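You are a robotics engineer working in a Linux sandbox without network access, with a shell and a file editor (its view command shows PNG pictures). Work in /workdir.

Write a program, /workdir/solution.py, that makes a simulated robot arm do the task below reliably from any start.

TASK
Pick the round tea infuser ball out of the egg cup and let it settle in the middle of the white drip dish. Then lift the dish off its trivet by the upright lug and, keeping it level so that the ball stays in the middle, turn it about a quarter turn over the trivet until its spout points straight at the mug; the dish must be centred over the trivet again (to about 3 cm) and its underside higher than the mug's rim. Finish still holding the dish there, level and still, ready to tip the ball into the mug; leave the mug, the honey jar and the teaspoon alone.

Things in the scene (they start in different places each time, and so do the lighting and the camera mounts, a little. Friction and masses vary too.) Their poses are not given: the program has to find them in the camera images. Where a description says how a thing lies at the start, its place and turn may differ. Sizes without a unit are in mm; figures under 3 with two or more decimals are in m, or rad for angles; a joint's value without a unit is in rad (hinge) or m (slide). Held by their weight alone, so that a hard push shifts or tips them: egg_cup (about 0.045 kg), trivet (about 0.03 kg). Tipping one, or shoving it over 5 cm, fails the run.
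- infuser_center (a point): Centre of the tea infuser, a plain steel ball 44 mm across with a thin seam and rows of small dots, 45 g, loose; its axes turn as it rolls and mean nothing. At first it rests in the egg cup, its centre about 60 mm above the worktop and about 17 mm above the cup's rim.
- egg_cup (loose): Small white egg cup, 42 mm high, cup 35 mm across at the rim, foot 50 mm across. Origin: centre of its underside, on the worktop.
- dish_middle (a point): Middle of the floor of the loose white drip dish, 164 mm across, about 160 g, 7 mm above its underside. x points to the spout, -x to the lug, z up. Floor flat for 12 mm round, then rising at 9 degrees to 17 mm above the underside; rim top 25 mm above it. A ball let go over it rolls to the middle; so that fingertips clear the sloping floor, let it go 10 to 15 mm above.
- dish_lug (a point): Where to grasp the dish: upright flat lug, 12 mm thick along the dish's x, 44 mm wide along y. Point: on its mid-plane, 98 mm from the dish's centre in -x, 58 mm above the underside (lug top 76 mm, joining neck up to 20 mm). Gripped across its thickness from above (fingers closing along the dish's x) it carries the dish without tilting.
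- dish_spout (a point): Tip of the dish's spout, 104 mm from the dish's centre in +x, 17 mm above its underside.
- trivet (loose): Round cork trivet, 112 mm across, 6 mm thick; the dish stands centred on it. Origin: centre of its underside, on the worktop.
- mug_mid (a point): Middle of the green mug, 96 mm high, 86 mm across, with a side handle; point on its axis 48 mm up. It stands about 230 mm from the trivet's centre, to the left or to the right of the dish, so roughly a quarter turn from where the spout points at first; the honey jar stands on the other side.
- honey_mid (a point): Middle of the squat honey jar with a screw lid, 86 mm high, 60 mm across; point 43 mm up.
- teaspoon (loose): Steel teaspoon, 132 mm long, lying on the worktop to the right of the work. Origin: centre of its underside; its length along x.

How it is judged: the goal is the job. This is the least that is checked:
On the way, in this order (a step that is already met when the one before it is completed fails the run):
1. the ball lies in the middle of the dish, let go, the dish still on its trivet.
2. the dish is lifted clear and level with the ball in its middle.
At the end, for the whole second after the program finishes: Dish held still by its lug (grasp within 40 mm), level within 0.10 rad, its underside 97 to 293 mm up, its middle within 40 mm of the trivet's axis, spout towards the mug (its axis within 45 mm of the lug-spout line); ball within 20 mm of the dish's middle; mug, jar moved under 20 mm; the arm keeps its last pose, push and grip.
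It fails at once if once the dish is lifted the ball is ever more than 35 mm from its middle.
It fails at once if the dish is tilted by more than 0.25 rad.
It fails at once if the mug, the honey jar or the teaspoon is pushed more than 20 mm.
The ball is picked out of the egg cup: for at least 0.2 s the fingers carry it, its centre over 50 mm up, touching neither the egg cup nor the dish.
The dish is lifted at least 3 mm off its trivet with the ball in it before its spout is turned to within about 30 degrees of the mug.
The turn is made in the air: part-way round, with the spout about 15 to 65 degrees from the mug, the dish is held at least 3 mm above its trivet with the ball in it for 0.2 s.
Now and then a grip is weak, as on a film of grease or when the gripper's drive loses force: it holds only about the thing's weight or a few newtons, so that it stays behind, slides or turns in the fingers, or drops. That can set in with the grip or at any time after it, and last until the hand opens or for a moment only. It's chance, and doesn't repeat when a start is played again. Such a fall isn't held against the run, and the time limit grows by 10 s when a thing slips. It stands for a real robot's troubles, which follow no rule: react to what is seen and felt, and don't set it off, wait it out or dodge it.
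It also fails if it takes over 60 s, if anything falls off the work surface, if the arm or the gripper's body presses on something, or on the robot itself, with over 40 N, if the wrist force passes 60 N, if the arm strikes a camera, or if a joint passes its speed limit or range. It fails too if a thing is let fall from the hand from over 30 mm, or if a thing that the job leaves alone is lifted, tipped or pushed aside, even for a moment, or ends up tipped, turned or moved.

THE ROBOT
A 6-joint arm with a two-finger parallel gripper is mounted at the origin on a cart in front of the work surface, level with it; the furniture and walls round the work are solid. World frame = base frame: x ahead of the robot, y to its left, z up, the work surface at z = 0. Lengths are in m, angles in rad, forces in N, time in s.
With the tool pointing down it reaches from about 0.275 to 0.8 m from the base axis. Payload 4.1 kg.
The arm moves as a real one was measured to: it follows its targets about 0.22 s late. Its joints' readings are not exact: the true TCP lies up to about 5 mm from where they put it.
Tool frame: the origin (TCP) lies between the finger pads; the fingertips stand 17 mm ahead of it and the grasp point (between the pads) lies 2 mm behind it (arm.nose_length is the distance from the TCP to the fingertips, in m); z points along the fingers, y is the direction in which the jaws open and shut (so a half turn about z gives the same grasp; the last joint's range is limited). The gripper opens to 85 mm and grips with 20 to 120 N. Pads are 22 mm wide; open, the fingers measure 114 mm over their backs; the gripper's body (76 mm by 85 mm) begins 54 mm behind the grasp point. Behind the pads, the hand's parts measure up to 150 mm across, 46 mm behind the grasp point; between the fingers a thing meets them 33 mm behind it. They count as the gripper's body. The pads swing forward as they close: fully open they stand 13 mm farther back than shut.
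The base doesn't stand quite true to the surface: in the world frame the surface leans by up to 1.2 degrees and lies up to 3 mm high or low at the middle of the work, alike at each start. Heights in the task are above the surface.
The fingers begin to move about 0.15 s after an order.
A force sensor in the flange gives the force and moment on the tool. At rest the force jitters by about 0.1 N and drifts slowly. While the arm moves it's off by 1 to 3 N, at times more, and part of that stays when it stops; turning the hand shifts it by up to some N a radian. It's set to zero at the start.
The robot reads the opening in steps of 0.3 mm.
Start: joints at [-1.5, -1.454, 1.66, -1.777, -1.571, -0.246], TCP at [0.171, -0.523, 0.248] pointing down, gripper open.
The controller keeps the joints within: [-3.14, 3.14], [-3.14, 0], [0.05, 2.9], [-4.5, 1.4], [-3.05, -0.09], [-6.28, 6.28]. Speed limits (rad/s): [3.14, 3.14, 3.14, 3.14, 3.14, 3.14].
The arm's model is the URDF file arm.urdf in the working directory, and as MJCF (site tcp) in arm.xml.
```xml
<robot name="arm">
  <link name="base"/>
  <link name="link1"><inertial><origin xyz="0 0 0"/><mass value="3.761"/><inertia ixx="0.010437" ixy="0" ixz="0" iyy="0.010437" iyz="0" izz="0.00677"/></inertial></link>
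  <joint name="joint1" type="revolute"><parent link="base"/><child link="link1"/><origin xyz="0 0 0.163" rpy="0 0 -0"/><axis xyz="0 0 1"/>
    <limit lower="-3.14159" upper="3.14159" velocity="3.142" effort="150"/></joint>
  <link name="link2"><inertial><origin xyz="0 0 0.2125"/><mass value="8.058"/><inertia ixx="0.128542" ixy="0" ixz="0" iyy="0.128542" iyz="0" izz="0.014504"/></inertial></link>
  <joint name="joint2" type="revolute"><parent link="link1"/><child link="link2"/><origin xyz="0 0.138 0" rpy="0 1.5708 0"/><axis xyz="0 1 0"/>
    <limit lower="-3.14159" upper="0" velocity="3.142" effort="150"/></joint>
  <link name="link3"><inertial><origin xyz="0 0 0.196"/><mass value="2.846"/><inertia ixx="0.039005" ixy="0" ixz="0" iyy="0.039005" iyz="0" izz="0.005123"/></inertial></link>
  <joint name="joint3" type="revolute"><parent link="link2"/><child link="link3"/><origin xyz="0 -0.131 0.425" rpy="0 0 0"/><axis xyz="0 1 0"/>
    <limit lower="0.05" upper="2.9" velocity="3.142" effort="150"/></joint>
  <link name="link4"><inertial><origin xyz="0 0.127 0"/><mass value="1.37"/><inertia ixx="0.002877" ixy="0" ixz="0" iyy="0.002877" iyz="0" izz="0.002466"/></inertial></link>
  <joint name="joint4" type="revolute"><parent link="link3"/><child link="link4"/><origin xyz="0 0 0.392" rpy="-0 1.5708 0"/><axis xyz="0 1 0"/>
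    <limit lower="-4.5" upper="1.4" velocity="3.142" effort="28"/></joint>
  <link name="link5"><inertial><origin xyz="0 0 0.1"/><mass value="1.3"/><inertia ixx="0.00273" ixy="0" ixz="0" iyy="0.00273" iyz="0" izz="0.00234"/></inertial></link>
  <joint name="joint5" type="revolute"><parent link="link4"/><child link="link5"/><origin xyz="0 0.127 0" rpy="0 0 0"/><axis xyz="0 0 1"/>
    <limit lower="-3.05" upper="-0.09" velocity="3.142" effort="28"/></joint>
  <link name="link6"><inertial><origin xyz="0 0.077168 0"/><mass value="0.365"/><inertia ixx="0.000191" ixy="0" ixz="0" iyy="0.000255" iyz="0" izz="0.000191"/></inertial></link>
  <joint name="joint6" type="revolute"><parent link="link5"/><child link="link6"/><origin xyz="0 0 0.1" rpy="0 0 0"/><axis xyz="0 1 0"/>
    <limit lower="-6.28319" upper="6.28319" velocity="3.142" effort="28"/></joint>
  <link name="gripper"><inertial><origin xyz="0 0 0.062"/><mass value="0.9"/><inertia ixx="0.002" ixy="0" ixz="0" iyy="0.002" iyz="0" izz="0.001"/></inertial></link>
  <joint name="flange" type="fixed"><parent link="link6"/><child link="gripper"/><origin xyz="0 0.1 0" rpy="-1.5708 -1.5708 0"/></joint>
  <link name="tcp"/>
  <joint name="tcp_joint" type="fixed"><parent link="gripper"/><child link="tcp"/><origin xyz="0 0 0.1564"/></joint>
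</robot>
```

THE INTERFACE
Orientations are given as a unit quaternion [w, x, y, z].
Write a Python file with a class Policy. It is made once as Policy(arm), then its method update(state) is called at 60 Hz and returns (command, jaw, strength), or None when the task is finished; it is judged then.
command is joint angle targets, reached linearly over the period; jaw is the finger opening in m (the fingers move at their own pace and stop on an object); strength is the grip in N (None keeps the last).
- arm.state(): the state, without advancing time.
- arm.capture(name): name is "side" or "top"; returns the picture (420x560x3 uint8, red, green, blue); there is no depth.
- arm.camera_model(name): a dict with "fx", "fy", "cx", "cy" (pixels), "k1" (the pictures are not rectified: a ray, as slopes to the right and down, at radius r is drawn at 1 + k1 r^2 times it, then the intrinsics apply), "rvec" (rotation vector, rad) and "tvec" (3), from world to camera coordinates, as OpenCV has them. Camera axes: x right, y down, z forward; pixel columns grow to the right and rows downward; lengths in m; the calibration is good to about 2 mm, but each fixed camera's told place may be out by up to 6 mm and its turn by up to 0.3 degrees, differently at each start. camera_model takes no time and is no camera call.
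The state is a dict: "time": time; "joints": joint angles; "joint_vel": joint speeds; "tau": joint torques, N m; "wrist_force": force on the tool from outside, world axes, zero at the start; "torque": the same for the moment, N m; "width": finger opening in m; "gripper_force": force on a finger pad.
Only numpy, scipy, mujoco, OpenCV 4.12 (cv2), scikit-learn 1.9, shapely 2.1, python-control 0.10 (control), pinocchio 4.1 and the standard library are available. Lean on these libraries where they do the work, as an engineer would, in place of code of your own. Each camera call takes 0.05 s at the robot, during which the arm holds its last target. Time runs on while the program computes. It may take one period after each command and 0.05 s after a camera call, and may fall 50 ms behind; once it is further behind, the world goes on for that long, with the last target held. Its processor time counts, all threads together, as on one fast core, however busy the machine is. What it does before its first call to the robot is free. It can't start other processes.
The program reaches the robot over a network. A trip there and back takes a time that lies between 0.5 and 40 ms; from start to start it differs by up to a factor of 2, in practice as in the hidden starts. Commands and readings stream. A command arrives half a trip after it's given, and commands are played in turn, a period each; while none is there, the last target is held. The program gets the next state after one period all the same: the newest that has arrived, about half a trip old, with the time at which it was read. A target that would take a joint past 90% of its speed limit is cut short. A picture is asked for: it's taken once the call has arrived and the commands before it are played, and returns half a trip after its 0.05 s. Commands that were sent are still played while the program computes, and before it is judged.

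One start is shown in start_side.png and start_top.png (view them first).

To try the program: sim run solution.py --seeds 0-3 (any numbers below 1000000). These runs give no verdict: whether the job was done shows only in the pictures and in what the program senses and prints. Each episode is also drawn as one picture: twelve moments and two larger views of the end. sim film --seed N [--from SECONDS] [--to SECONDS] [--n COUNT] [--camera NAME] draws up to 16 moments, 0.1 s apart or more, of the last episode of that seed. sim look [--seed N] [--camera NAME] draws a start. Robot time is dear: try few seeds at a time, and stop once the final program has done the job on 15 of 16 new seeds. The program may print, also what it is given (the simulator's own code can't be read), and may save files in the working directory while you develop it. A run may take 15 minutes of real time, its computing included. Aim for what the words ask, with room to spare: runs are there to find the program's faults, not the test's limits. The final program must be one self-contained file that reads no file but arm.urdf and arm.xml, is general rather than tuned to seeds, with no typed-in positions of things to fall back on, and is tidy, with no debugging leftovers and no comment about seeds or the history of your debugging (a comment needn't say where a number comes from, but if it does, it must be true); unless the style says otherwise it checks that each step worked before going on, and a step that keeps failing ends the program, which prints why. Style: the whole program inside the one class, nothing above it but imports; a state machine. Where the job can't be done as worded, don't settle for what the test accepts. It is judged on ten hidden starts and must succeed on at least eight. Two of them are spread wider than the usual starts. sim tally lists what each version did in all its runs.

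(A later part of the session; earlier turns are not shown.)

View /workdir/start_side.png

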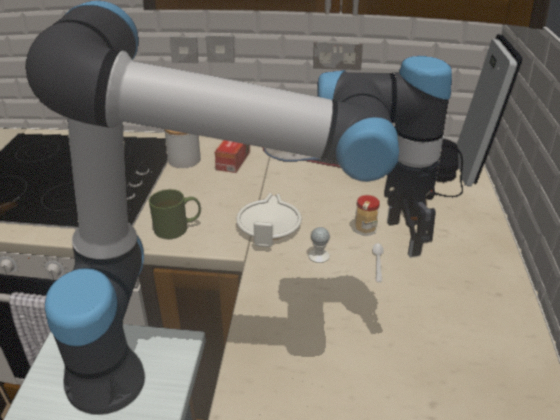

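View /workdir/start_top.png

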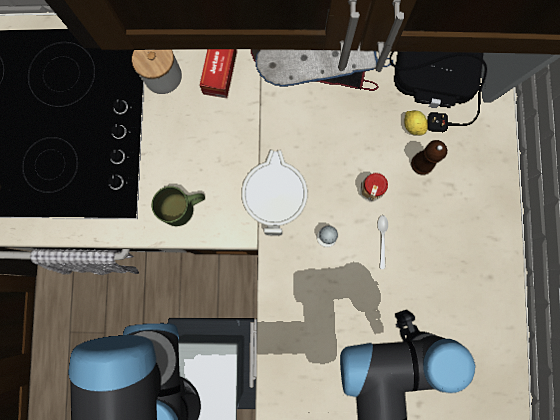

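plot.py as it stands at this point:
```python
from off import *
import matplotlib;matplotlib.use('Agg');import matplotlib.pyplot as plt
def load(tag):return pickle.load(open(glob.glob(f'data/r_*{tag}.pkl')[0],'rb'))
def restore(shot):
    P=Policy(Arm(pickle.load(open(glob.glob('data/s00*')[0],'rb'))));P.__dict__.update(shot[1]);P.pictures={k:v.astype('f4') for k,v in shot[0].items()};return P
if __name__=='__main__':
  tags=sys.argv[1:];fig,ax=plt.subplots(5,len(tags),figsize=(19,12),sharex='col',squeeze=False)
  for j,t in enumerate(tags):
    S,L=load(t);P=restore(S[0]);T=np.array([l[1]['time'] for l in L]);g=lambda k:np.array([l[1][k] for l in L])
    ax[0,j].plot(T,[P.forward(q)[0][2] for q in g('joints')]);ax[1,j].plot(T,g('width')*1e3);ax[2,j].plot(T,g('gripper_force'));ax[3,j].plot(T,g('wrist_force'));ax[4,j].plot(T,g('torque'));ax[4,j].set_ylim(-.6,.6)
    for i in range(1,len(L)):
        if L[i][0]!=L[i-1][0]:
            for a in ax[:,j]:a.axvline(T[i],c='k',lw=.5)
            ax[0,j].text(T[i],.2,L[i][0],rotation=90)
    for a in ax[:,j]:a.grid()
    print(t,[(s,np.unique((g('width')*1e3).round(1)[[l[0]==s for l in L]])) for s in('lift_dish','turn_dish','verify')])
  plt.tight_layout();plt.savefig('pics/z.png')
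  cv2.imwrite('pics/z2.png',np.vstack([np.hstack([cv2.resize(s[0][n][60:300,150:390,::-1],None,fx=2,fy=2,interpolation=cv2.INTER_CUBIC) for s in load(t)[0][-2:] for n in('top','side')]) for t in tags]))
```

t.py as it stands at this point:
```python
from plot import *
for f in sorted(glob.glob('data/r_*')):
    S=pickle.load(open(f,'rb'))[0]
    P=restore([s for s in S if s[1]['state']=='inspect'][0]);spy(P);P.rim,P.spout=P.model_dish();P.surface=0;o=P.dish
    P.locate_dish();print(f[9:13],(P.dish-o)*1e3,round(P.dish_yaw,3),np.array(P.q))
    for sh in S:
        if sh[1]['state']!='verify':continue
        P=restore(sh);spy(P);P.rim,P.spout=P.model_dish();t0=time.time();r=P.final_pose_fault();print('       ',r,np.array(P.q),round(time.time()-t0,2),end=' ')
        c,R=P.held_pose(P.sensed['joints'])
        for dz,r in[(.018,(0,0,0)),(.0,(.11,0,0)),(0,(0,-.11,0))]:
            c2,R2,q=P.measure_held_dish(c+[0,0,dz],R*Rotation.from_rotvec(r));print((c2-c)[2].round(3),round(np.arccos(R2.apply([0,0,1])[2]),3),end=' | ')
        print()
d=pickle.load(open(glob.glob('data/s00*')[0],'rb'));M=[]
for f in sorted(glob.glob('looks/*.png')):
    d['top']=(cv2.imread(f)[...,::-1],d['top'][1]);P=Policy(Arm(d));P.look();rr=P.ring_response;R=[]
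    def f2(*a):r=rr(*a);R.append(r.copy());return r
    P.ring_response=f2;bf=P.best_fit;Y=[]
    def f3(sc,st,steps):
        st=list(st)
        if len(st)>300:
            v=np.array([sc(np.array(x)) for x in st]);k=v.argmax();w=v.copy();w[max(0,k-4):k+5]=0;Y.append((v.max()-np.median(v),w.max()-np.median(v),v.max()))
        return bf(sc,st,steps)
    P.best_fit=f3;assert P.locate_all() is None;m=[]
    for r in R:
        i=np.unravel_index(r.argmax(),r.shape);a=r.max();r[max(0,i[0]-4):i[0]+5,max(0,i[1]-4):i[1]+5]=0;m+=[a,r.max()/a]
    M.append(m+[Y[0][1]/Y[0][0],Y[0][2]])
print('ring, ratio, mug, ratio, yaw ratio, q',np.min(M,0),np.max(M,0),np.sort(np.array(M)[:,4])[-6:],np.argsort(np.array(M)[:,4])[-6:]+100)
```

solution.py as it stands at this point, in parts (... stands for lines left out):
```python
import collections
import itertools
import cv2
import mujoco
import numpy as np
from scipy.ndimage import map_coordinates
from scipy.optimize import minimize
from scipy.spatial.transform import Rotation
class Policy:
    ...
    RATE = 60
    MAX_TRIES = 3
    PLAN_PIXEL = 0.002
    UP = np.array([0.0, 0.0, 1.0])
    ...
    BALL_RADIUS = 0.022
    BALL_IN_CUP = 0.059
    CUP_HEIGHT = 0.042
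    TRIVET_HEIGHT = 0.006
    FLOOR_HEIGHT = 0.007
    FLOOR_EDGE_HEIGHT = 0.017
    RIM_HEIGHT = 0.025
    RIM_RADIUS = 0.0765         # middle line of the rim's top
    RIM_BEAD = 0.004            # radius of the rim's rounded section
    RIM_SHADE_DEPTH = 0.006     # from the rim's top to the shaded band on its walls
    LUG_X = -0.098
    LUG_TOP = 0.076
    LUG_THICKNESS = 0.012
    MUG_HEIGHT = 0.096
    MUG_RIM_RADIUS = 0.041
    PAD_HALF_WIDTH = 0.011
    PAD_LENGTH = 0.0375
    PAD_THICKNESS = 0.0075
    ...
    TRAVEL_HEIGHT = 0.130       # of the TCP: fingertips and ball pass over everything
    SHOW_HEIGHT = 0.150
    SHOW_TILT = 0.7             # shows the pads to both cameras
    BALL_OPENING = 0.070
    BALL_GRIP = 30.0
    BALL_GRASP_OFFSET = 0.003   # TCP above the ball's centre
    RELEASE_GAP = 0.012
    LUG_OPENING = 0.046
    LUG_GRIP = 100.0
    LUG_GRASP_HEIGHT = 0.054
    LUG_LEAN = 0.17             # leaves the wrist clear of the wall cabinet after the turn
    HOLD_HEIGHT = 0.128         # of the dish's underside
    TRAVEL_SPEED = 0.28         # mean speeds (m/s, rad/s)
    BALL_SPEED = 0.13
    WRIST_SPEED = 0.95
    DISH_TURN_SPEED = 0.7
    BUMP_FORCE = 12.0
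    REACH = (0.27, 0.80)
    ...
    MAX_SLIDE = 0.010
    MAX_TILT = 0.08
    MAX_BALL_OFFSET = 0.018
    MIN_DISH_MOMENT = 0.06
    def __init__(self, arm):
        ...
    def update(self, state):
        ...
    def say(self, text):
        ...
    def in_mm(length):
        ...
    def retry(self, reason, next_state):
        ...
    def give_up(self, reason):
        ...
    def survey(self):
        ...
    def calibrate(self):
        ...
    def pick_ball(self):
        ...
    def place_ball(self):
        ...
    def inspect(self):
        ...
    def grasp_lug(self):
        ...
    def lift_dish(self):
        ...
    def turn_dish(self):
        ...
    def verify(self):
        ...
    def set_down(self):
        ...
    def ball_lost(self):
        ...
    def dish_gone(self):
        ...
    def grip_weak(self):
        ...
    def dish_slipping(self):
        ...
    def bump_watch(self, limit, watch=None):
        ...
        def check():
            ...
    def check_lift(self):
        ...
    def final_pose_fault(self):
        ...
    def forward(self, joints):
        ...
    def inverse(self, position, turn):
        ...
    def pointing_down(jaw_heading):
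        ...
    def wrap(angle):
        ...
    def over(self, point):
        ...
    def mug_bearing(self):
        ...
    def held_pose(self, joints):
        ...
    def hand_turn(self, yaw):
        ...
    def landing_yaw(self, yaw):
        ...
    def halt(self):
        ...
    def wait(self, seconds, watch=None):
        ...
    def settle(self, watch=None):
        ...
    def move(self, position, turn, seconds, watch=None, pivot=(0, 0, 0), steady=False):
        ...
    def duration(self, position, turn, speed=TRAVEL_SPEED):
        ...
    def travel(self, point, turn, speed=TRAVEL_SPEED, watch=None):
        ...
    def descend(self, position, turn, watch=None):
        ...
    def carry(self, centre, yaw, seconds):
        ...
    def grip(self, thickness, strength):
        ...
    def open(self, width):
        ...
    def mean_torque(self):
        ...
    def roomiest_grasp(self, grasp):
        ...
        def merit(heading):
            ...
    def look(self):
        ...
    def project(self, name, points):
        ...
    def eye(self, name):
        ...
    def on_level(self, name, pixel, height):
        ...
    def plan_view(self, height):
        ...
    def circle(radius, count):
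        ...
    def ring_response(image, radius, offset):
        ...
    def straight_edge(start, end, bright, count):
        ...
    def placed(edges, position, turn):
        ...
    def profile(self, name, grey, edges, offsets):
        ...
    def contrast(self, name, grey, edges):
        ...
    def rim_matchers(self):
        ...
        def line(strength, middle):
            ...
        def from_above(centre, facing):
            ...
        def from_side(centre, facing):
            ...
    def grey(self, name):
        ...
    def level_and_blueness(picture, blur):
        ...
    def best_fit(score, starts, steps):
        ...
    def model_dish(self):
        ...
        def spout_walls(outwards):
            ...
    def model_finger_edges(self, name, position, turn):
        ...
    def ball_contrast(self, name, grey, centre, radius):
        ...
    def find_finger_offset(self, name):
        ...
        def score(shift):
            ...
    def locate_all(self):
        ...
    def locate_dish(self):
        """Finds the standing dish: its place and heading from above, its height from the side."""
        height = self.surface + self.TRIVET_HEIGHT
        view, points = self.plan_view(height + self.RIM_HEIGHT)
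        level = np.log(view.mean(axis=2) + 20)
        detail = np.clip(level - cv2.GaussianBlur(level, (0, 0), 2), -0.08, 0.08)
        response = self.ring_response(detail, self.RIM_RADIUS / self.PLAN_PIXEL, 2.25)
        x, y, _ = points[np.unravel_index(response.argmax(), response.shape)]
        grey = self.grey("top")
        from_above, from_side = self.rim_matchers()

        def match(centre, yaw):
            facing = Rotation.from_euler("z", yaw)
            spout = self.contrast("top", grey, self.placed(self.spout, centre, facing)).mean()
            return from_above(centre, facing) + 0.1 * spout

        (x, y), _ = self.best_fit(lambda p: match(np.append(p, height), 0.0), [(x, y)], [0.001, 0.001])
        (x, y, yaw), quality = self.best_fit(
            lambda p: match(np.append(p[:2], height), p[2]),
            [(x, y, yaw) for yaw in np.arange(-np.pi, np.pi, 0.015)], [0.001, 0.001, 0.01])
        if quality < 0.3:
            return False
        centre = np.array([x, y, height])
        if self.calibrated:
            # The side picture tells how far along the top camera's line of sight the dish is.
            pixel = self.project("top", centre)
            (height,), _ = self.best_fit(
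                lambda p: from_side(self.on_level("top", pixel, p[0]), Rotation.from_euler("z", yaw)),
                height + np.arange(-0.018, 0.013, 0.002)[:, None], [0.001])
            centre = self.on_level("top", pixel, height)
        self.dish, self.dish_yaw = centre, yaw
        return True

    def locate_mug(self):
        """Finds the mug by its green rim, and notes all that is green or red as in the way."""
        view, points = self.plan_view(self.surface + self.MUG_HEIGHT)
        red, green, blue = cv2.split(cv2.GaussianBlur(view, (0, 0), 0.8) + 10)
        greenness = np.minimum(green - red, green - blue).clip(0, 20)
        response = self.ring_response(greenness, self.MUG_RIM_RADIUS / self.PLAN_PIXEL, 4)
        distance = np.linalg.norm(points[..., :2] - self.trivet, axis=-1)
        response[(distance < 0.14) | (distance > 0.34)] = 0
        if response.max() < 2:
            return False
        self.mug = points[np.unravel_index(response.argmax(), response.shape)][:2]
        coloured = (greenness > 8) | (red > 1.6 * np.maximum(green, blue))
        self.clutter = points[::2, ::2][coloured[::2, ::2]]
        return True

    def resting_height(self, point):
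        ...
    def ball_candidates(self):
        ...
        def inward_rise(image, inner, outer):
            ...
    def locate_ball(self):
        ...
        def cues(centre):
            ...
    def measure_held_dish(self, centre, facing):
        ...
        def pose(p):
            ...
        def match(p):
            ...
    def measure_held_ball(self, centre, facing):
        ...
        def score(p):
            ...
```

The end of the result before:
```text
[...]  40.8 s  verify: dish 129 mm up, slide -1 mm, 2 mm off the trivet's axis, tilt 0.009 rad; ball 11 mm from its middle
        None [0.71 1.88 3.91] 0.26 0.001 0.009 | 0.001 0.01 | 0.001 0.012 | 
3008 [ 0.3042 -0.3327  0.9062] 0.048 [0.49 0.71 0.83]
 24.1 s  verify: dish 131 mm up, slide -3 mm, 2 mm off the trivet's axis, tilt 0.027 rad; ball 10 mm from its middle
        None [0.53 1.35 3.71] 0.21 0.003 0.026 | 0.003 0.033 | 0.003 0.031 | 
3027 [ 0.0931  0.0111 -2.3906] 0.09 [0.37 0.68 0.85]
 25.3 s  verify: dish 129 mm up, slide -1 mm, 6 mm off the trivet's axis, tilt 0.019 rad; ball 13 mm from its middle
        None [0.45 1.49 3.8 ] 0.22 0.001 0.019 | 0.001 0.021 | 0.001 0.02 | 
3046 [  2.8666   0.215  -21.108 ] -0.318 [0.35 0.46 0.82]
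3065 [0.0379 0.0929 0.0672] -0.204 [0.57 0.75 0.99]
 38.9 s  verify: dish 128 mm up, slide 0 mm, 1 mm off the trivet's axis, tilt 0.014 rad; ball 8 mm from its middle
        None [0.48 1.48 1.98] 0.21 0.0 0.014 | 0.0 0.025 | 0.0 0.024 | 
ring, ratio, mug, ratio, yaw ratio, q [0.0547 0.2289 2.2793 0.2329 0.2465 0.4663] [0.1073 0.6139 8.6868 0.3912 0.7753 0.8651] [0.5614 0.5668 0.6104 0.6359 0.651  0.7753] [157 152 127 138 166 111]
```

```bash
cd /workdir; python - <<'E'
s=open('solution.py').read()
def rep(a,b):
    global s
    assert s.count(a)==1,(a,s.count(a));s=s.replace(a,b)
rep('''        grey = self.grey("top")
        from_above, from_side''','''        grey = self.grey("top")
        _, blueness = self.level_and_blueness(self.pictures["top"], 0.6)
        from_above, from_side''')
rep('''            spout = self.contrast("top", grey, self.placed(self.spout, centre, facing)).mean()
            return from_above(centre, facing) + 0.1 * spout
''','''            spout = self.placed(self.spout, centre, facing)
            steps = self.contrast("top", grey, spout) + 4 * self.contrast("top", blueness, spout)
            return from_above(centre, facing) + 0.1 * steps.mean()
''')
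rep("response.max() < 2:","response.max() < 1:")
rep('''cv2.split(cv2.GaussianBlur(view, (0, 0), 0.8) + 10)
        greenness = np.minimum(green - red, green - blue).clip(0, 20)''','''cv2.split(cv2.GaussianBlur(view, (0, 0), 0.8) + 10)
        greenness = np.minimum(green - red, green - blue).clip(0, 20)''')
open('solution.py','w').write(s)
E
python t.py | tail -1
cat > t12.py <<'E'
from plot import *
d=pickle.load(open(glob.glob('data/s00*')[0],'rb'));rng=np.random.default_rng(0);bad=0;n=0;E=[]
for f in sorted(glob.glob('looks/*.png')):
    im=cv2.imread(f)[...,::-1];ref=None
    for k in range(4):
        g=[1,1,1] if k==0 else rng.uniform(.93,1.07,3)*rng.uniform(.7,1.1)
        d['top']=((im*g+(k>0)*rng.normal(0,2,im.shape)).clip(0,255).astype('u1'),d['top'][1]);P=Policy(Arm(d));P.look();r=P.locate_all();n+=1
        if r:print(f,k,np.round(g,2),r);bad+=1;continue
        v=np.r_[P.dish[:2],P.dish_yaw*.1,P.ball[:2],P.mug]
        if k==0:ref=v
        E.append(abs(v-ref))
        if abs(v-ref).max()>.004:print(f,k,np.round(g,2),v-ref);bad+=1
print(bad,n,np.max(E,0))
E
python t12.py; cat solution.py
```

```text
ring, ratio, mug, ratio, yaw ratio, q [0.0547 0.2289 2.2793 0.2329 0.1832 0.5021] [0.1073 0.6139 8.6868 0.3912 0.7633 0.9828] [0.4807 0.5009 0.5022 0.5352 0.5802 0.7633] [166 155 126 151 157 111]
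looks/104.png 3 [1.02 1.   1.14] [-0.0005  0.0002  0.0042 -0.     -0.0001  0.      0.    ]
looks/111.png 2 [0.72 0.82 0.72] [ 0.0002  0.0001 -0.0003 -0.      0.     -0.064   0.42  ]
looks/113.png 2 [0.77 0.68 0.75] mug
looks/116.png 2 [0.92 0.86 0.9 ] mug
looks/116.png 3 [0.94 0.83 0.87] mug
looks/123.png 3 [0.96 0.85 0.9 ] mug
looks/125.png 2 [1.05 0.93 1.  ] mug
looks/135.png 1 [1.03 0.93 1.02] mug
looks/142.png 2 [0.72 0.68 0.7 ] mug
looks/146.png 2 [0.87 0.78 0.79] mug
looks/153.png 2 [0.88 0.78 0.81] mug
looks/153.png 3 [1.13 1.03 1.03] mug
looks/158.png 2 [1.01 0.93 0.93] mug
looks/158.png 3 [0.76 0.85 0.79] [ 0.      0.     -0.      0.0002  0.0002  0.004   0.002 ]
looks/160.png 1 [0.81 0.72 0.75] mug
looks/160.png 2 [0.8  0.72 0.76] mug
looks/162.png 1 [0.88 0.81 0.79] [ 0.0014  0.0019 -0.0021  0.0002  0.0001 -0.004   0.    ]
17 280 [0.0014 0.002  0.0042 0.0004 0.0005 0.064  0.42  ]
import collections
import itertools

import cv2
import mujoco
import numpy as np
from scipy.ndimage import map_coordinates
from scipy.optimize import minimize
from scipy.spatial.transform import Rotation


class Policy:
    """Puts the infuser ball in the drip dish, then lifts the dish and aims it at the mug.

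    A state machine: each state is a generator that yields once per control period
    and returns the name of the next state.

        survey -> calibrate -> pick_ball -> place_ball -> inspect
               -> grasp_lug -> lift_dish -> turn_dish -> verify -> done

    A lost ball leads to inspect, a slipping dish to set_down and then to inspect,
    which looks at the scene afresh and chooses the step to take up again.
    """

    RATE = 60
    MAX_TRIES = 3
    PLAN_PIXEL = 0.002
    UP = np.array([0.0, 0.0, 1.0])

    # Sizes of things (m). Heights on the dish count from its underside.
    BALL_RADIUS = 0.022
    BALL_IN_CUP = 0.059
    CUP_HEIGHT = 0.042
    TRIVET_HEIGHT = 0.006
    FLOOR_HEIGHT = 0.007
    FLOOR_EDGE_HEIGHT = 0.017
    RIM_HEIGHT = 0.025
    RIM_RADIUS = 0.0765         # middle line of the rim's top
    RIM_BEAD = 0.004            # radius of the rim's rounded section
    RIM_SHADE_DEPTH = 0.006     # from the rim's top to the shaded band on its walls
    LUG_X = -0.098
    LUG_TOP = 0.076
    LUG_THICKNESS = 0.012
    MUG_HEIGHT = 0.096
    MUG_RIM_RADIUS = 0.041
    PAD_HALF_WIDTH = 0.011
    PAD_LENGTH = 0.0375
    PAD_THICKNESS = 0.0075

    # How the job is done (m, rad, N).
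    TRAVEL_HEIGHT = 0.130       # of the TCP: fingertips and ball pass over everything
    SHOW_HEIGHT = 0.150
    SHOW_TILT = 0.7             # shows the pads to both cameras
    BALL_OPENING = 0.070
    BALL_GRIP = 30.0
    BALL_GRASP_OFFSET = 0.003   # TCP above the ball's centre
    RELEASE_GAP = 0.012
    LUG_OPENING = 0.046
    LUG_GRIP = 100.0
    LUG_GRASP_HEIGHT = 0.054
    LUG_LEAN = 0.17             # leaves the wrist clear of the wall cabinet after the turn
    HOLD_HEIGHT = 0.128         # of the dish's underside
    TRAVEL_SPEED = 0.28         # mean speeds (m/s, rad/s)
    BALL_SPEED = 0.13
    WRIST_SPEED = 0.95
    DISH_TURN_SPEED = 0.7
    BUMP_FORCE = 12.0
    REACH = (0.27, 0.80)

    # What the checks accept (m, rad, N m).
    MAX_SLIDE = 0.010
    MAX_TILT = 0.08
    MAX_BALL_OFFSET = 0.018
    MIN_DISH_MOMENT = 0.06

    def __init__(self, arm):
        self.arm = arm
        self.model = mujoco.MjModel.from_xml_path("arm.xml")
        self.data = mujoco.MjData(self.model)
        cv2.setNumThreads(1)
        self.rim, self.spout = self.model_dish()

        self.cameras = {name: dict(arm.camera_model(name)) for name in ("top", "side")}
        for camera in self.cameras.values():
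            camera["R"] = Rotation.from_rotvec(camera["rvec"]).as_matrix()
        self.sensed = arm.state()
        self.target = np.array(self.sensed["joints"])
        self.home = self.forward(self.target)
        self.jaw, self.strength = self.BALL_OPENING, self.BALL_GRIP

        self.calibrated = False
        self.pictures = {}
        self.surface = 0.0          # height of the worktop in the arm's frame
        self.dish = self.dish_yaw = self.ball = self.mug = None
        self.trivet = self.cup = self.rest_yaw = self.clutter = None
        self.dish_in_hand = None    # (centre of the underside, turn) in the tool frame
        self.grip_width = self.empty_torque = None

        self.states = {state.__name__: state for state in (
            self.survey, self.calibrate, self.pick_ball, self.place_ball, self.inspect,
            self.grasp_lug, self.lift_dish, self.turn_dish, self.verify, self.set_down)}
        self.failures = collections.Counter()
        self.state = "survey"
        self.activity = self.survey()

    def update(self, state):
        self.sensed = state
        while self.state in self.states:
            try:
                next(self.activity)
                return self.target, self.jaw, self.strength
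            except StopIteration as finished:
                self.state = finished.value
                if self.state in self.states:
                    self.activity = self.states[self.state]()
        return None

    def say(self, text):
        print(f"{self.sensed['time']:5.1f} s  {self.state}: {text}")

    @staticmethod
    def in_mm(length):
        return f"{(np.round(1000 * length) + 0.0).tolist()} mm".replace(".0", "")

    def retry(self, reason, next_state):
        """Counts a failure of the current state; gives up if the same one keeps coming."""
        self.failures[self.state, reason] += 1
        if self.failures[self.state, reason] >= self.MAX_TRIES:
            return self.give_up(f"{reason} ({self.MAX_TRIES} times)")
        self.say(f"{reason}; going to {next_state}")
        return next_state

    def give_up(self, reason):
        self.say(f"giving up: {reason}")
        return "failed"

    # ------------------------------------------------------------------ states

    def survey(self):
        """Finds the dish, the mug and the ball from the start pose."""
        yield
        self.look()
        missing = self.locate_all()
        if missing:
            return self.retry(f"can't find the {missing}", "survey")
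        return "calibrate"

    def calibrate(self):
        """Shows the shut fingers to the cameras, to bring both into the arm's own frame."""
        start_pictures = dict(self.pictures)
        shift = 0.02 * sum(self.failures.values())    # a new place for each try
        backdrop = self.dish + [0.02, shift, self.RIM_HEIGHT]
        tip = self.on_level("side", self.project("side", backdrop), self.SHOW_HEIGHT)
        turn = Rotation.from_euler("x", self.SHOW_TILT) * self.pointing_down(np.pi)
        self.jaw = 0.0
        yield from self.move(tip - turn.apply([0, 0, self.arm.nose_length]), turn, 1.8)
        yield from self.settle()
        self.look()
        offsets = {name: self.find_finger_offset(name) for name in self.cameras}
        self.pictures = start_pictures
        self.jaw = self.BALL_OPENING
        if any(offset is None for offset in offsets.values()):
            return self.retry("can't make out the finger pads", "calibrate")
        for name, offset in offsets.items():
            self.cameras[name]["tvec"] = self.cameras[name]["tvec"] + offset
        self.calibrated = True
        missing = self.locate_all()
        if missing:
            return self.give_up(f"lost the {missing} after correcting the cameras")
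        self.say(f"dish at {self.in_mm(self.dish)}, heading {self.dish_yaw:.2f} rad; "
                 f"ball at {self.in_mm(self.ball)}; mug at {self.in_mm(self.mug)}")
        return "pick_ball"

    def pick_ball(self):
        """Grips the ball from above, wherever it lies, and lifts it."""
        grasp = self.ball + self.BALL_GRASP_OFFSET * self.UP
        turn = self.roomiest_grasp(grasp)
        self.jaw, self.strength = self.BALL_OPENING, self.BALL_GRIP
        yield from self.travel(grasp, turn)
        trouble = yield from self.descend(grasp, turn)
        if not trouble:
            trouble = yield from self.grip(2 * self.BALL_RADIUS, self.BALL_GRIP)
        if not trouble:
            trouble = yield from self.move(self.over(grasp), turn, 0.9, self.ball_lost)
        if trouble:
            yield from self.open(self.BALL_OPENING)
            return self.retry(trouble, "inspect")
        return "place_ball"

    def place_ball(self):
        """Carries the ball to the middle of the dish and lets it go just above the floor."""
        release = self.dish + self.UP * (self.FLOOR_HEIGHT + self.RELEASE_GAP
                                         + self.BALL_RADIUS + self.BALL_GRASP_OFFSET)
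        turn = self.roomiest_grasp(release)
        trouble = yield from self.travel(release, turn, self.BALL_SPEED, self.ball_lost)
        if not trouble:
            trouble = yield from self.descend(release, turn, self.ball_lost)
        yield from self.open(self.BALL_OPENING)
        return self.retry(trouble, "inspect") if trouble else "inspect"

    def inspect(self):
        """Clears the view, finds the dish and the ball at rest, and chooses the next step."""
        position, turn = self.forward(self.target)
        if position[2] < self.over(position)[2] - 0.002:
            yield from self.move(self.over(position), turn, 0.8)
        if np.linalg.norm(position - self.home[0]) > 0.01:
            yield from self.move(*self.home, self.duration(*self.home))
        yield from self.wait(0.3)
        self.look()
        if not self.locate_dish():
            return self.retry("can't find the dish", "inspect")
        before = None
        for _ in range(12):
            seen = self.ball if self.locate_ball() else None
            if seen is not None and before is not None and np.linalg.norm(seen - before) < 0.002:
                break
            before = seen
            yield from self.wait(0.25)
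            self.look()
        else:
            return self.retry("can't find the ball at rest within reach", "inspect")
        off_middle = np.linalg.norm((self.ball - self.dish)[:2])
        self.say(f"dish at {self.in_mm(self.dish)}, heading {self.dish_yaw:.2f} rad; "
                 f"ball {self.in_mm(off_middle)} from its middle")
        if off_middle > self.MAX_BALL_OFFSET:
            return self.retry("the ball isn't in the middle of the dish", "pick_ball")
        return "grasp_lug"

    def grasp_lug(self):
        """Grips the lug across its thickness, the hand leaning a little towards the mug."""
        heading = Rotation.from_euler("z", self.dish_yaw)
        grasp = self.dish + heading.apply([self.LUG_X, 0, self.LUG_GRASP_HEIGHT])
        lean = -self.LUG_LEAN * np.sign(self.wrap(self.mug_bearing() - self.rest_yaw))
        turn = heading * Rotation.from_euler("x", lean) * self.pointing_down(np.pi)
        self.jaw = self.LUG_OPENING
        yield from self.travel(grasp, turn)
        trouble = yield from self.descend(grasp, turn)
        if not trouble:
            self.empty_torque = yield from self.mean_torque()
            trouble = yield from self.grip(self.LUG_THICKNESS, self.LUG_GRIP)
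        if trouble:
            yield from self.open(self.LUG_OPENING)
            return self.retry(trouble, "inspect")
        self.grip_width = self.sensed["width"]
        self.dish_in_hand = (turn.inv().apply(self.dish - grasp), turn.inv() * heading)
        return "lift_dish"

    def lift_dish(self):
        """Lifts the dish just off the trivet, checks that it came along, and lifts it fully."""
        trouble = yield from self.carry(self.dish + 0.018 * self.UP, self.dish_yaw, 0.8)
        if not trouble:
            trouble = yield from self.check_lift()
        if not trouble:
            top = np.append(self.dish[:2], self.surface + self.HOLD_HEIGHT)
            trouble = yield from self.carry(top, self.dish_yaw, 1.5)
        return self.retry(trouble, "set_down") if trouble else "turn_dish"

    def turn_dish(self):
        """Turns the dish about the trivet's axis, so that the ball feels no side force."""
        centre = np.append(self.trivet, self.surface + self.HOLD_HEIGHT)
        swing = abs(self.wrap(self.mug_bearing() - self.dish_yaw))
        trouble = yield from self.carry(centre, self.mug_bearing(), 0.8 + swing / self.DISH_TURN_SPEED)
        return self.retry(trouble, "set_down") if trouble else "verify"

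    def verify(self):
        """Checks in both pictures that the dish is held as it should be, the ball in its middle."""
        trouble = yield from self.settle(self.dish_slipping)
        if not trouble:
            self.look()
            trouble = self.final_pose_fault()
        if not trouble:
            trouble = yield from self.wait(0.1, self.dish_slipping)
        return self.retry(trouble, "set_down") if trouble else "done"

    def set_down(self):
        """Lowers a dish that is still between the fingers until it stands, and lets it go."""
        centre, facing = self.held_pose(self.target)
        yaw = self.landing_yaw(facing.as_euler("xyz")[2])
        turn, pivot = self.hand_turn(yaw), self.dish_in_hand[0]
        swing = (turn * self.forward(self.target)[1].inv()).magnitude()
        landing = np.append(centre[:2], self.surface + self.TRIVET_HEIGHT)
        # The dish may hang lower than it was gripped, so the last stretch is taken slowly.
        hover = np.append(centre[:2], min(centre[2], landing[2] + 0.04))
        if swing > 0.02:
            yield from self.move(centre, turn, 0.5 + swing, self.dish_gone, pivot)
        if hover[2] < centre[2]:
            yield from self.move(hover, turn, 0.8, self.dish_gone, pivot)
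        touched = self.bump_watch(6.0, self.dish_gone)
        seconds = max(hover[2] - landing[2], 0) / 0.02
        stopped = yield from self.move(landing, turn, seconds, touched, pivot, steady=True)
        if stopped or (yield from self.settle(touched)):
            self.halt()
        yield from self.open(self.LUG_OPENING)
        return "inspect"

    # ------------------------------------------------------------------ checks
    # Each gives a description of what is wrong, or None.

    def ball_lost(self):
        return "the ball slipped out of the fingers" if self.sensed["width"] < 0.030 else None

    def dish_gone(self):
        return "the lug slipped out of the fingers" if self.sensed["width"] < 0.005 else None

    def grip_weak(self):
        return "the grip is weak" if self.sensed["gripper_force"] < 0.4 * self.strength else None

    def dish_slipping(self):
        if abs(self.sensed["width"] - self.grip_width) > 0.002:
            return "the lug has moved in the fingers"
        return self.grip_weak()

    def bump_watch(self, limit, watch=None):
        """Makes a check for a change in the wrist force from now on, joined to another check."""
< truncated lines 334-609 >
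...ightness step across each edge point, with strong steps compressed."""
        dark, light = self.profile(name, grey, edges, [-1, 1])
        return np.arcsinh((light - dark) / 0.08)

    def rim_matchers(self):
        """For each camera, a function that tells how well the dish's rim shows at a pose."""
        top, side = self.grey("top"), self.grey("side")
        _, blueness = self.level_and_blueness(self.pictures["side"], 0.8)

        def line(strength, middle):
            return np.tanh(np.maximum(strength / (middle + 0.1) + 0.01, 0) / 0.12).mean()

        def from_above(centre, facing):
            # The rim's top is a bright line.
            rim = self.placed(self.rim, centre, facing)
            inner, middle, outer = self.profile("top", top, rim, [-1.8, 0, 1.8])
            return line(middle - np.maximum(inner, outer), middle)

        def from_side(centre, facing):
            # The dish is bluer than the worktop, right out to the rounded rim's outline.
            sight = centre - self.eye("side")
            rim = self.placed(self.rim, centre - facing.apply(self.RIM_BEAD * self.UP), facing)
            outwards = np.cross(rim[:, 1], sight)
            outwards *= np.sign((outwards * rim[:, 2]).sum(1, keepdims=True))
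            rim[:, 0] += self.RIM_BEAD * outwards / np.linalg.norm(outwards, axis=1, keepdims=True)
            inner, outer = self.profile("side", blueness, rim, [-1, 1])
            outline = np.tanh(np.maximum(inner - outer, 0) / 0.04).mean()
            # Unless lit from the front, the rim's walls that face the camera are a dark line.
            rim = self.placed(self.rim, centre - facing.apply(self.RIM_SHADE_DEPTH * self.UP), facing)
            away = rim[:, 2, :2] @ sight[:2] / np.linalg.norm(sight[:2])
            rim[:, 0] -= self.RIM_BEAD * np.sign(away)[:, None] * rim[:, 2]
            inner, middle, outer = self.profile("side", side, rim[np.abs(away) > 0.3], [-2, 0, 2])
            return outline + 0.5 * line(np.minimum(inner, outer) - middle, middle)

        return from_above, from_side

    def grey(self, name):
        """The picture's brightness, as a share of that of its bright parts."""
        grey = cv2.GaussianBlur(self.pictures[name].mean(axis=2), (0, 0), 0.6)
        return grey / np.percentile(grey[::4, ::4], 90)

    @staticmethod
    def level_and_blueness(picture, blur):
        """Logarithms of brightness and of blue against the other colours; shadows leave the latter alone."""
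        red, green, blue = cv2.split(np.log(cv2.GaussianBlur(picture, (0, 0), blur) + 15))
        return (red + green + blue) / 3, blue - (red + green) / 2

    @staticmethod
    def best_fit(score, starts, steps):
        """Climbs from the best of several starts; returns the parameters and their score."""
        start = np.array(max(starts, key=lambda values: score(np.array(values))))
        simplex = np.vstack([np.zeros(len(steps)), np.eye(len(steps))])
        result = minimize(lambda u: -score(start + u * steps), simplex[0], method="Nelder-Mead",
                          options={"initial_simplex": simplex, "xatol": 0.04, "fatol": 1e-3})
        return start + result.x * steps, -result.fun

    def model_dish(self):
        """In the dish's frame: the middle line of the rim's top, and the edges of the spout's walls."""
        radial = self.circle(1.0, 72)
        radial = radial[radial[:, 0] < 0.95]
        ring = np.stack([self.RIM_RADIUS * radial + self.RIM_HEIGHT * self.UP,
                         np.cross(self.UP, radial), radial], axis=1)

        def spout_walls(outwards):
            return np.vstack([
                self.straight_edge([0.079, side * (0.0165 + outwards), self.RIM_HEIGHT],
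                                   [0.102, side * (0.0102 + outwards), self.RIM_HEIGHT],
                                   [0, -side if outwards > 0 else side, 0], 7) for side in (-1, 1)])

        return np.vstack([ring, spout_walls(0)]), np.vstack([spout_walls(-0.003), spout_walls(0.003)])

    def model_finger_edges(self, name, position, turn):
        """Edges of the shut pads that a camera sees whatever the light, in the tool frame."""
        tip, x, y = self.arm.nose_length, self.PAD_HALF_WIDTH, self.PAD_THICKNESS
        heel = tip - self.PAD_LENGTH
        eye = np.sign(turn.inv().apply(self.eye(name) - position))
        x, y = x * eye[0], y * eye[1]
        if name == "top":
            # The pads' light flanks, framed by the black fingers.
            parts = []
            for side in (-1, 1):
                inner, outer = side * 0.001, side * self.PAD_THICKNESS
                parts += [
                    self.straight_edge([x, inner, heel + 0.003], [x, inner, tip - 0.005], [0, side, 0], 8),
                    self.straight_edge([x, outer, heel + 0.003], [x, outer, tip - 0.015], [0, -side, 0], 6),
                    self.straight_edge([x, side * 0.003, heel], [x, side * 0.006, heel], [0, 0, 1], 6)]
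            return np.vstack(parts)
        # The outline of the dark fingertips against the dish.
        return np.vstack([
            self.straight_edge([x, -y, heel + 0.012], [x, -y, tip - 0.003], [x, -y, 0], 8),
            self.straight_edge([-x, y, heel + 0.012], [-x, y, tip - 0.003], [-x, y, 0], 8),
            self.straight_edge([-0.8 * x, y, tip], [0.8 * x, y, tip], [0, 0, 1], 10)])

    def ball_contrast(self, name, grey, centre, radius):
        """Brightness steps outwards across a circle about centre that faces the camera."""
        facing = Rotation.align_vectors([self.eye(name) - centre], [self.UP])[0]
        radial = self.circle(1.0, 32)
        edges = np.stack([radius * radial, np.cross(self.UP, radial), radial], axis=1)
        return self.contrast(name, grey, self.placed(edges, centre, facing))

    # ------------------------------------------------------------------ perception

    def find_finger_offset(self, name):
        """Where the fingers are seen, less where the joints put them, in camera axes."""
        position, turn = self.forward(self.sensed["joints"])
        edges = self.model_finger_edges(name, position, turn)
        grey, axes = self.grey(name), self.cameras[name]["R"][:2]

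        def score(shift):
            steps = self.contrast(name, grey, self.placed(edges, position + shift @ axes, turn))
            # Every part of the model has to match, so that no single strong edge can win.
            return steps.mean() + np.percentile(steps, 20)

        span = np.arange(-0.020, 0.0201, 0.002)
        shift, quality = self.best_fit(score, itertools.product(span, span), [0.001, 0.001])
        return np.append(shift, 0) if quality > 1.5 else None

    def locate_all(self):
        """Takes in the untouched scene; returns the name of a thing that can't be found."""
        if not self.locate_dish():
            return "dish"
        self.trivet, self.rest_yaw = self.dish[:2], self.dish_yaw
        self.surface = self.dish[2] - self.TRIVET_HEIGHT
        if not self.locate_mug():
            return "mug"
        self.cup = None
        if not self.locate_ball():
            return "ball"
        self.cup = self.ball[:2]
        return None

    def locate_dish(self):
        """Finds the standing dish: its place and heading from above, its height from the side."""
        height = self.surface + self.TRIVET_HEIGHT
        view, points = self.plan_view(height + self.RIM_HEIGHT)
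        level = np.log(view.mean(axis=2) + 20)
        detail = np.clip(level - cv2.GaussianBlur(level, (0, 0), 2), -0.08, 0.08)
        response = self.ring_response(detail, self.RIM_RADIUS / self.PLAN_PIXEL, 2.25)
        x, y, _ = points[np.unravel_index(response.argmax(), response.shape)]
        grey = self.grey("top")
        _, blueness = self.level_and_blueness(self.pictures["top"], 0.6)
        from_above, from_side = self.rim_matchers()

        def match(centre, yaw):
            facing = Rotation.from_euler("z", yaw)
            spout = self.placed(self.spout, centre, facing)
            steps = self.contrast("top", grey, spout) + 4 * self.contrast("top", blueness, spout)
            return from_above(centre, facing) + 0.1 * steps.mean()

        (x, y), _ = self.best_fit(lambda p: match(np.append(p, height), 0.0), [(x, y)], [0.001, 0.001])
        (x, y, yaw), quality = self.best_fit(
            lambda p: match(np.append(p[:2], height), p[2]),
            [(x, y, yaw) for yaw in np.arange(-np.pi, np.pi, 0.015)], [0.001, 0.001, 0.01])
        if quality < 0.3:
            return False
        centre = np.array([x, y, height])
        if self.calibrated:
            # The side picture tells how far along the top camera's line of sight the dish is.
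            pixel = self.project("top", centre)
            (height,), _ = self.best_fit(
                lambda p: from_side(self.on_level("top", pixel, p[0]), Rotation.from_euler("z", yaw)),
                height + np.arange(-0.018, 0.013, 0.002)[:, None], [0.001])
            centre = self.on_level("top", pixel, height)
        self.dish, self.dish_yaw = centre, yaw
        return True

    def locate_mug(self):
        """Finds the mug by its green rim, and notes all that is green or red as in the way."""
        view, points = self.plan_view(self.surface + self.MUG_HEIGHT)
        red, green, blue = cv2.split(cv2.GaussianBlur(view, (0, 0), 0.8) + 10)
        greenness = np.minimum(green - red, green - blue).clip(0, 20)
        response = self.ring_response(greenness, self.MUG_RIM_RADIUS / self.PLAN_PIXEL, 4)
        distance = np.linalg.norm(points[..., :2] - self.trivet, axis=-1)
        response[(distance < 0.14) | (distance > 0.34)] = 0
        if response.max() < 1:
            return False
        self.mug = points[np.unravel_index(response.argmax(), response.shape)][:2]
        coloured = (greenness > 8) | (red > 1.6 * np.maximum(green, blue))
        self.clutter = points[::2, ::2][coloured[::2, ::2]]
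        return True

    def resting_height(self, point):
        """Height of the centre of a ball that lies at rest over a point."""
        if self.cup is None or np.linalg.norm(point[:2] - self.cup) < 0.015:
            return self.surface + self.BALL_IN_CUP
        off_middle = np.linalg.norm((point - self.dish)[:2])
        if off_middle < self.RIM_RADIUS:
            floor = np.interp(off_middle, [0.012, 0.075], [self.FLOOR_HEIGHT, self.FLOOR_EDGE_HEIGHT])
            return self.dish[2] + floor + self.BALL_RADIUS
        return self.surface + self.BALL_RADIUS

    def ball_candidates(self):
        """The few places where the top picture grows lighter inwards and is bluer than round about."""
        view, points = self.plan_view(self.surface + 0.04)
        level, blueness = self.level_and_blueness(view, 1.0)
        offsets = np.mgrid[-14:15, -14:15]
        radius = np.hypot(*offsets) * self.PLAN_PIXEL / self.BALL_RADIUS

        def inward_rise(image, inner, outer):
            slopes = np.gradient(image)
            steepness = np.hypot(*slopes) + 0.01
            ring = (radius > inner) & (radius < outer)
            inward = -offsets * ring / np.maximum(np.hypot(*offsets), 1) / ring.sum()
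            return sum(cv2.filter2D(slope / steepness, -1, kernel) for slope, kernel in zip(slopes, inward))

        likeness = inward_rise(level, 0.3, 0.8) + inward_rise(blueness, 0.85, 1.15)
        colour = cv2.blur(view, (11, 11)) + 10
        likeness[colour.max(axis=2) > 1.4 * colour.min(axis=2)] = 0
        reach = np.linalg.norm(points[..., :2], axis=-1)
        likeness[(reach < self.REACH[0]) | (reach > self.REACH[1])] = 0
        peaks = (likeness == cv2.dilate(likeness, np.ones((11, 11)))) & (likeness > 0.4)
        return points[peaks][np.argsort(-likeness[peaks])[:4]]

    def locate_ball(self):
        """Finds the ball from above by its dark outline, its shading and its bluish steel."""
        level, blueness = self.level_and_blueness(self.pictures["top"], 0.6)

        def cues(centre):
            return (self.ball_contrast("top", level, centre, self.BALL_RADIUS),
                    -self.ball_contrast("top", level, centre, 0.7 * self.BALL_RADIUS),
                    -self.ball_contrast("top", 3 * blueness, centre, self.BALL_RADIUS))

        found = []
        for point in self.ball_candidates():
            height = self.resting_height(point)
            start = self.on_level("top", self.project("top", point), height)
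            place, _ = self.best_fit(lambda p: np.mean(cues(np.append(p, height))), [start[:2]], [0.001, 0.001])
            centre = np.append(place, height)
            outline, shading, colour = np.percentile(cues(centre), 30, axis=1)
            found.append((0.5 * outline + min(shading, 1.3) + 1.5 * colour, centre))
        quality, centre = max(found, key=lambda entry: entry[0], default=(0, None))
        if quality < 2.6:
            return False
        self.ball = centre
        return True

    def measure_held_dish(self, centre, facing):
        """Fits the held dish about its expected pose; returns centre, turn and how well it matches."""
        from_above, from_side = self.rim_matchers()
        rim = self.RIM_HEIGHT * self.UP

        def pose(p):
            tilted = facing * Rotation.from_rotvec([p[3], p[4], 0])
            return centre + p[:3] + rim - tilted.apply(rim), tilted

        def match(p):
            # Of poses that match alike, the more level one is the likelier.
            return from_above(*pose(p)) + from_side(*pose(p)) - 0.4 * np.linalg.norm(p[3:])

        # The top picture fixes the dish's place across that camera's line of sight; the side
        # picture adds its place along that line, and its tilt.
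        span = np.arange(-0.010, 0.0101, 0.002)
        shift, _ = self.best_fit(lambda p: from_above(centre + np.append(p, 0), facing),
                                 itertools.product(span, span), [0.001, 0.001])
        sight = centre - self.eye("top")
        tilts = list(itertools.product((0, -0.08, 0.08), repeat=2))
        starts = [(*(np.append(shift, 0) + sight * rise / sight[2]), *tilt)
                  for rise in np.arange(-0.033, 0.007, 0.003) for tilt in tilts]
        fit, quality = self.best_fit(match, starts, [0.001, 0.001, 0.001, 0.015, 0.015])
        return *pose(fit), quality

    def measure_held_ball(self, centre, facing):
        """Distance of the ball from the middle of the held dish; infinite if it isn't seen near it."""
        greys = {name: self.grey(name) for name in self.cameras}

        def score(p):
            ball = centre + facing.apply([*p, self.FLOOR_HEIGHT + self.BALL_RADIUS])
            outlines = (self.ball_contrast(name, greys[name], ball, self.BALL_RADIUS) for name in self.cameras)
            return sum(max(0, np.percentile(outline, 30)) for outline in outlines)

        span = np.arange(-0.024, 0.025, 0.004)
        offset, quality = self.best_fit(score, itertools.product(span, span), [0.001, 0.001])
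        return np.linalg.norm(offset) if quality > 0.5 else np.inf
```

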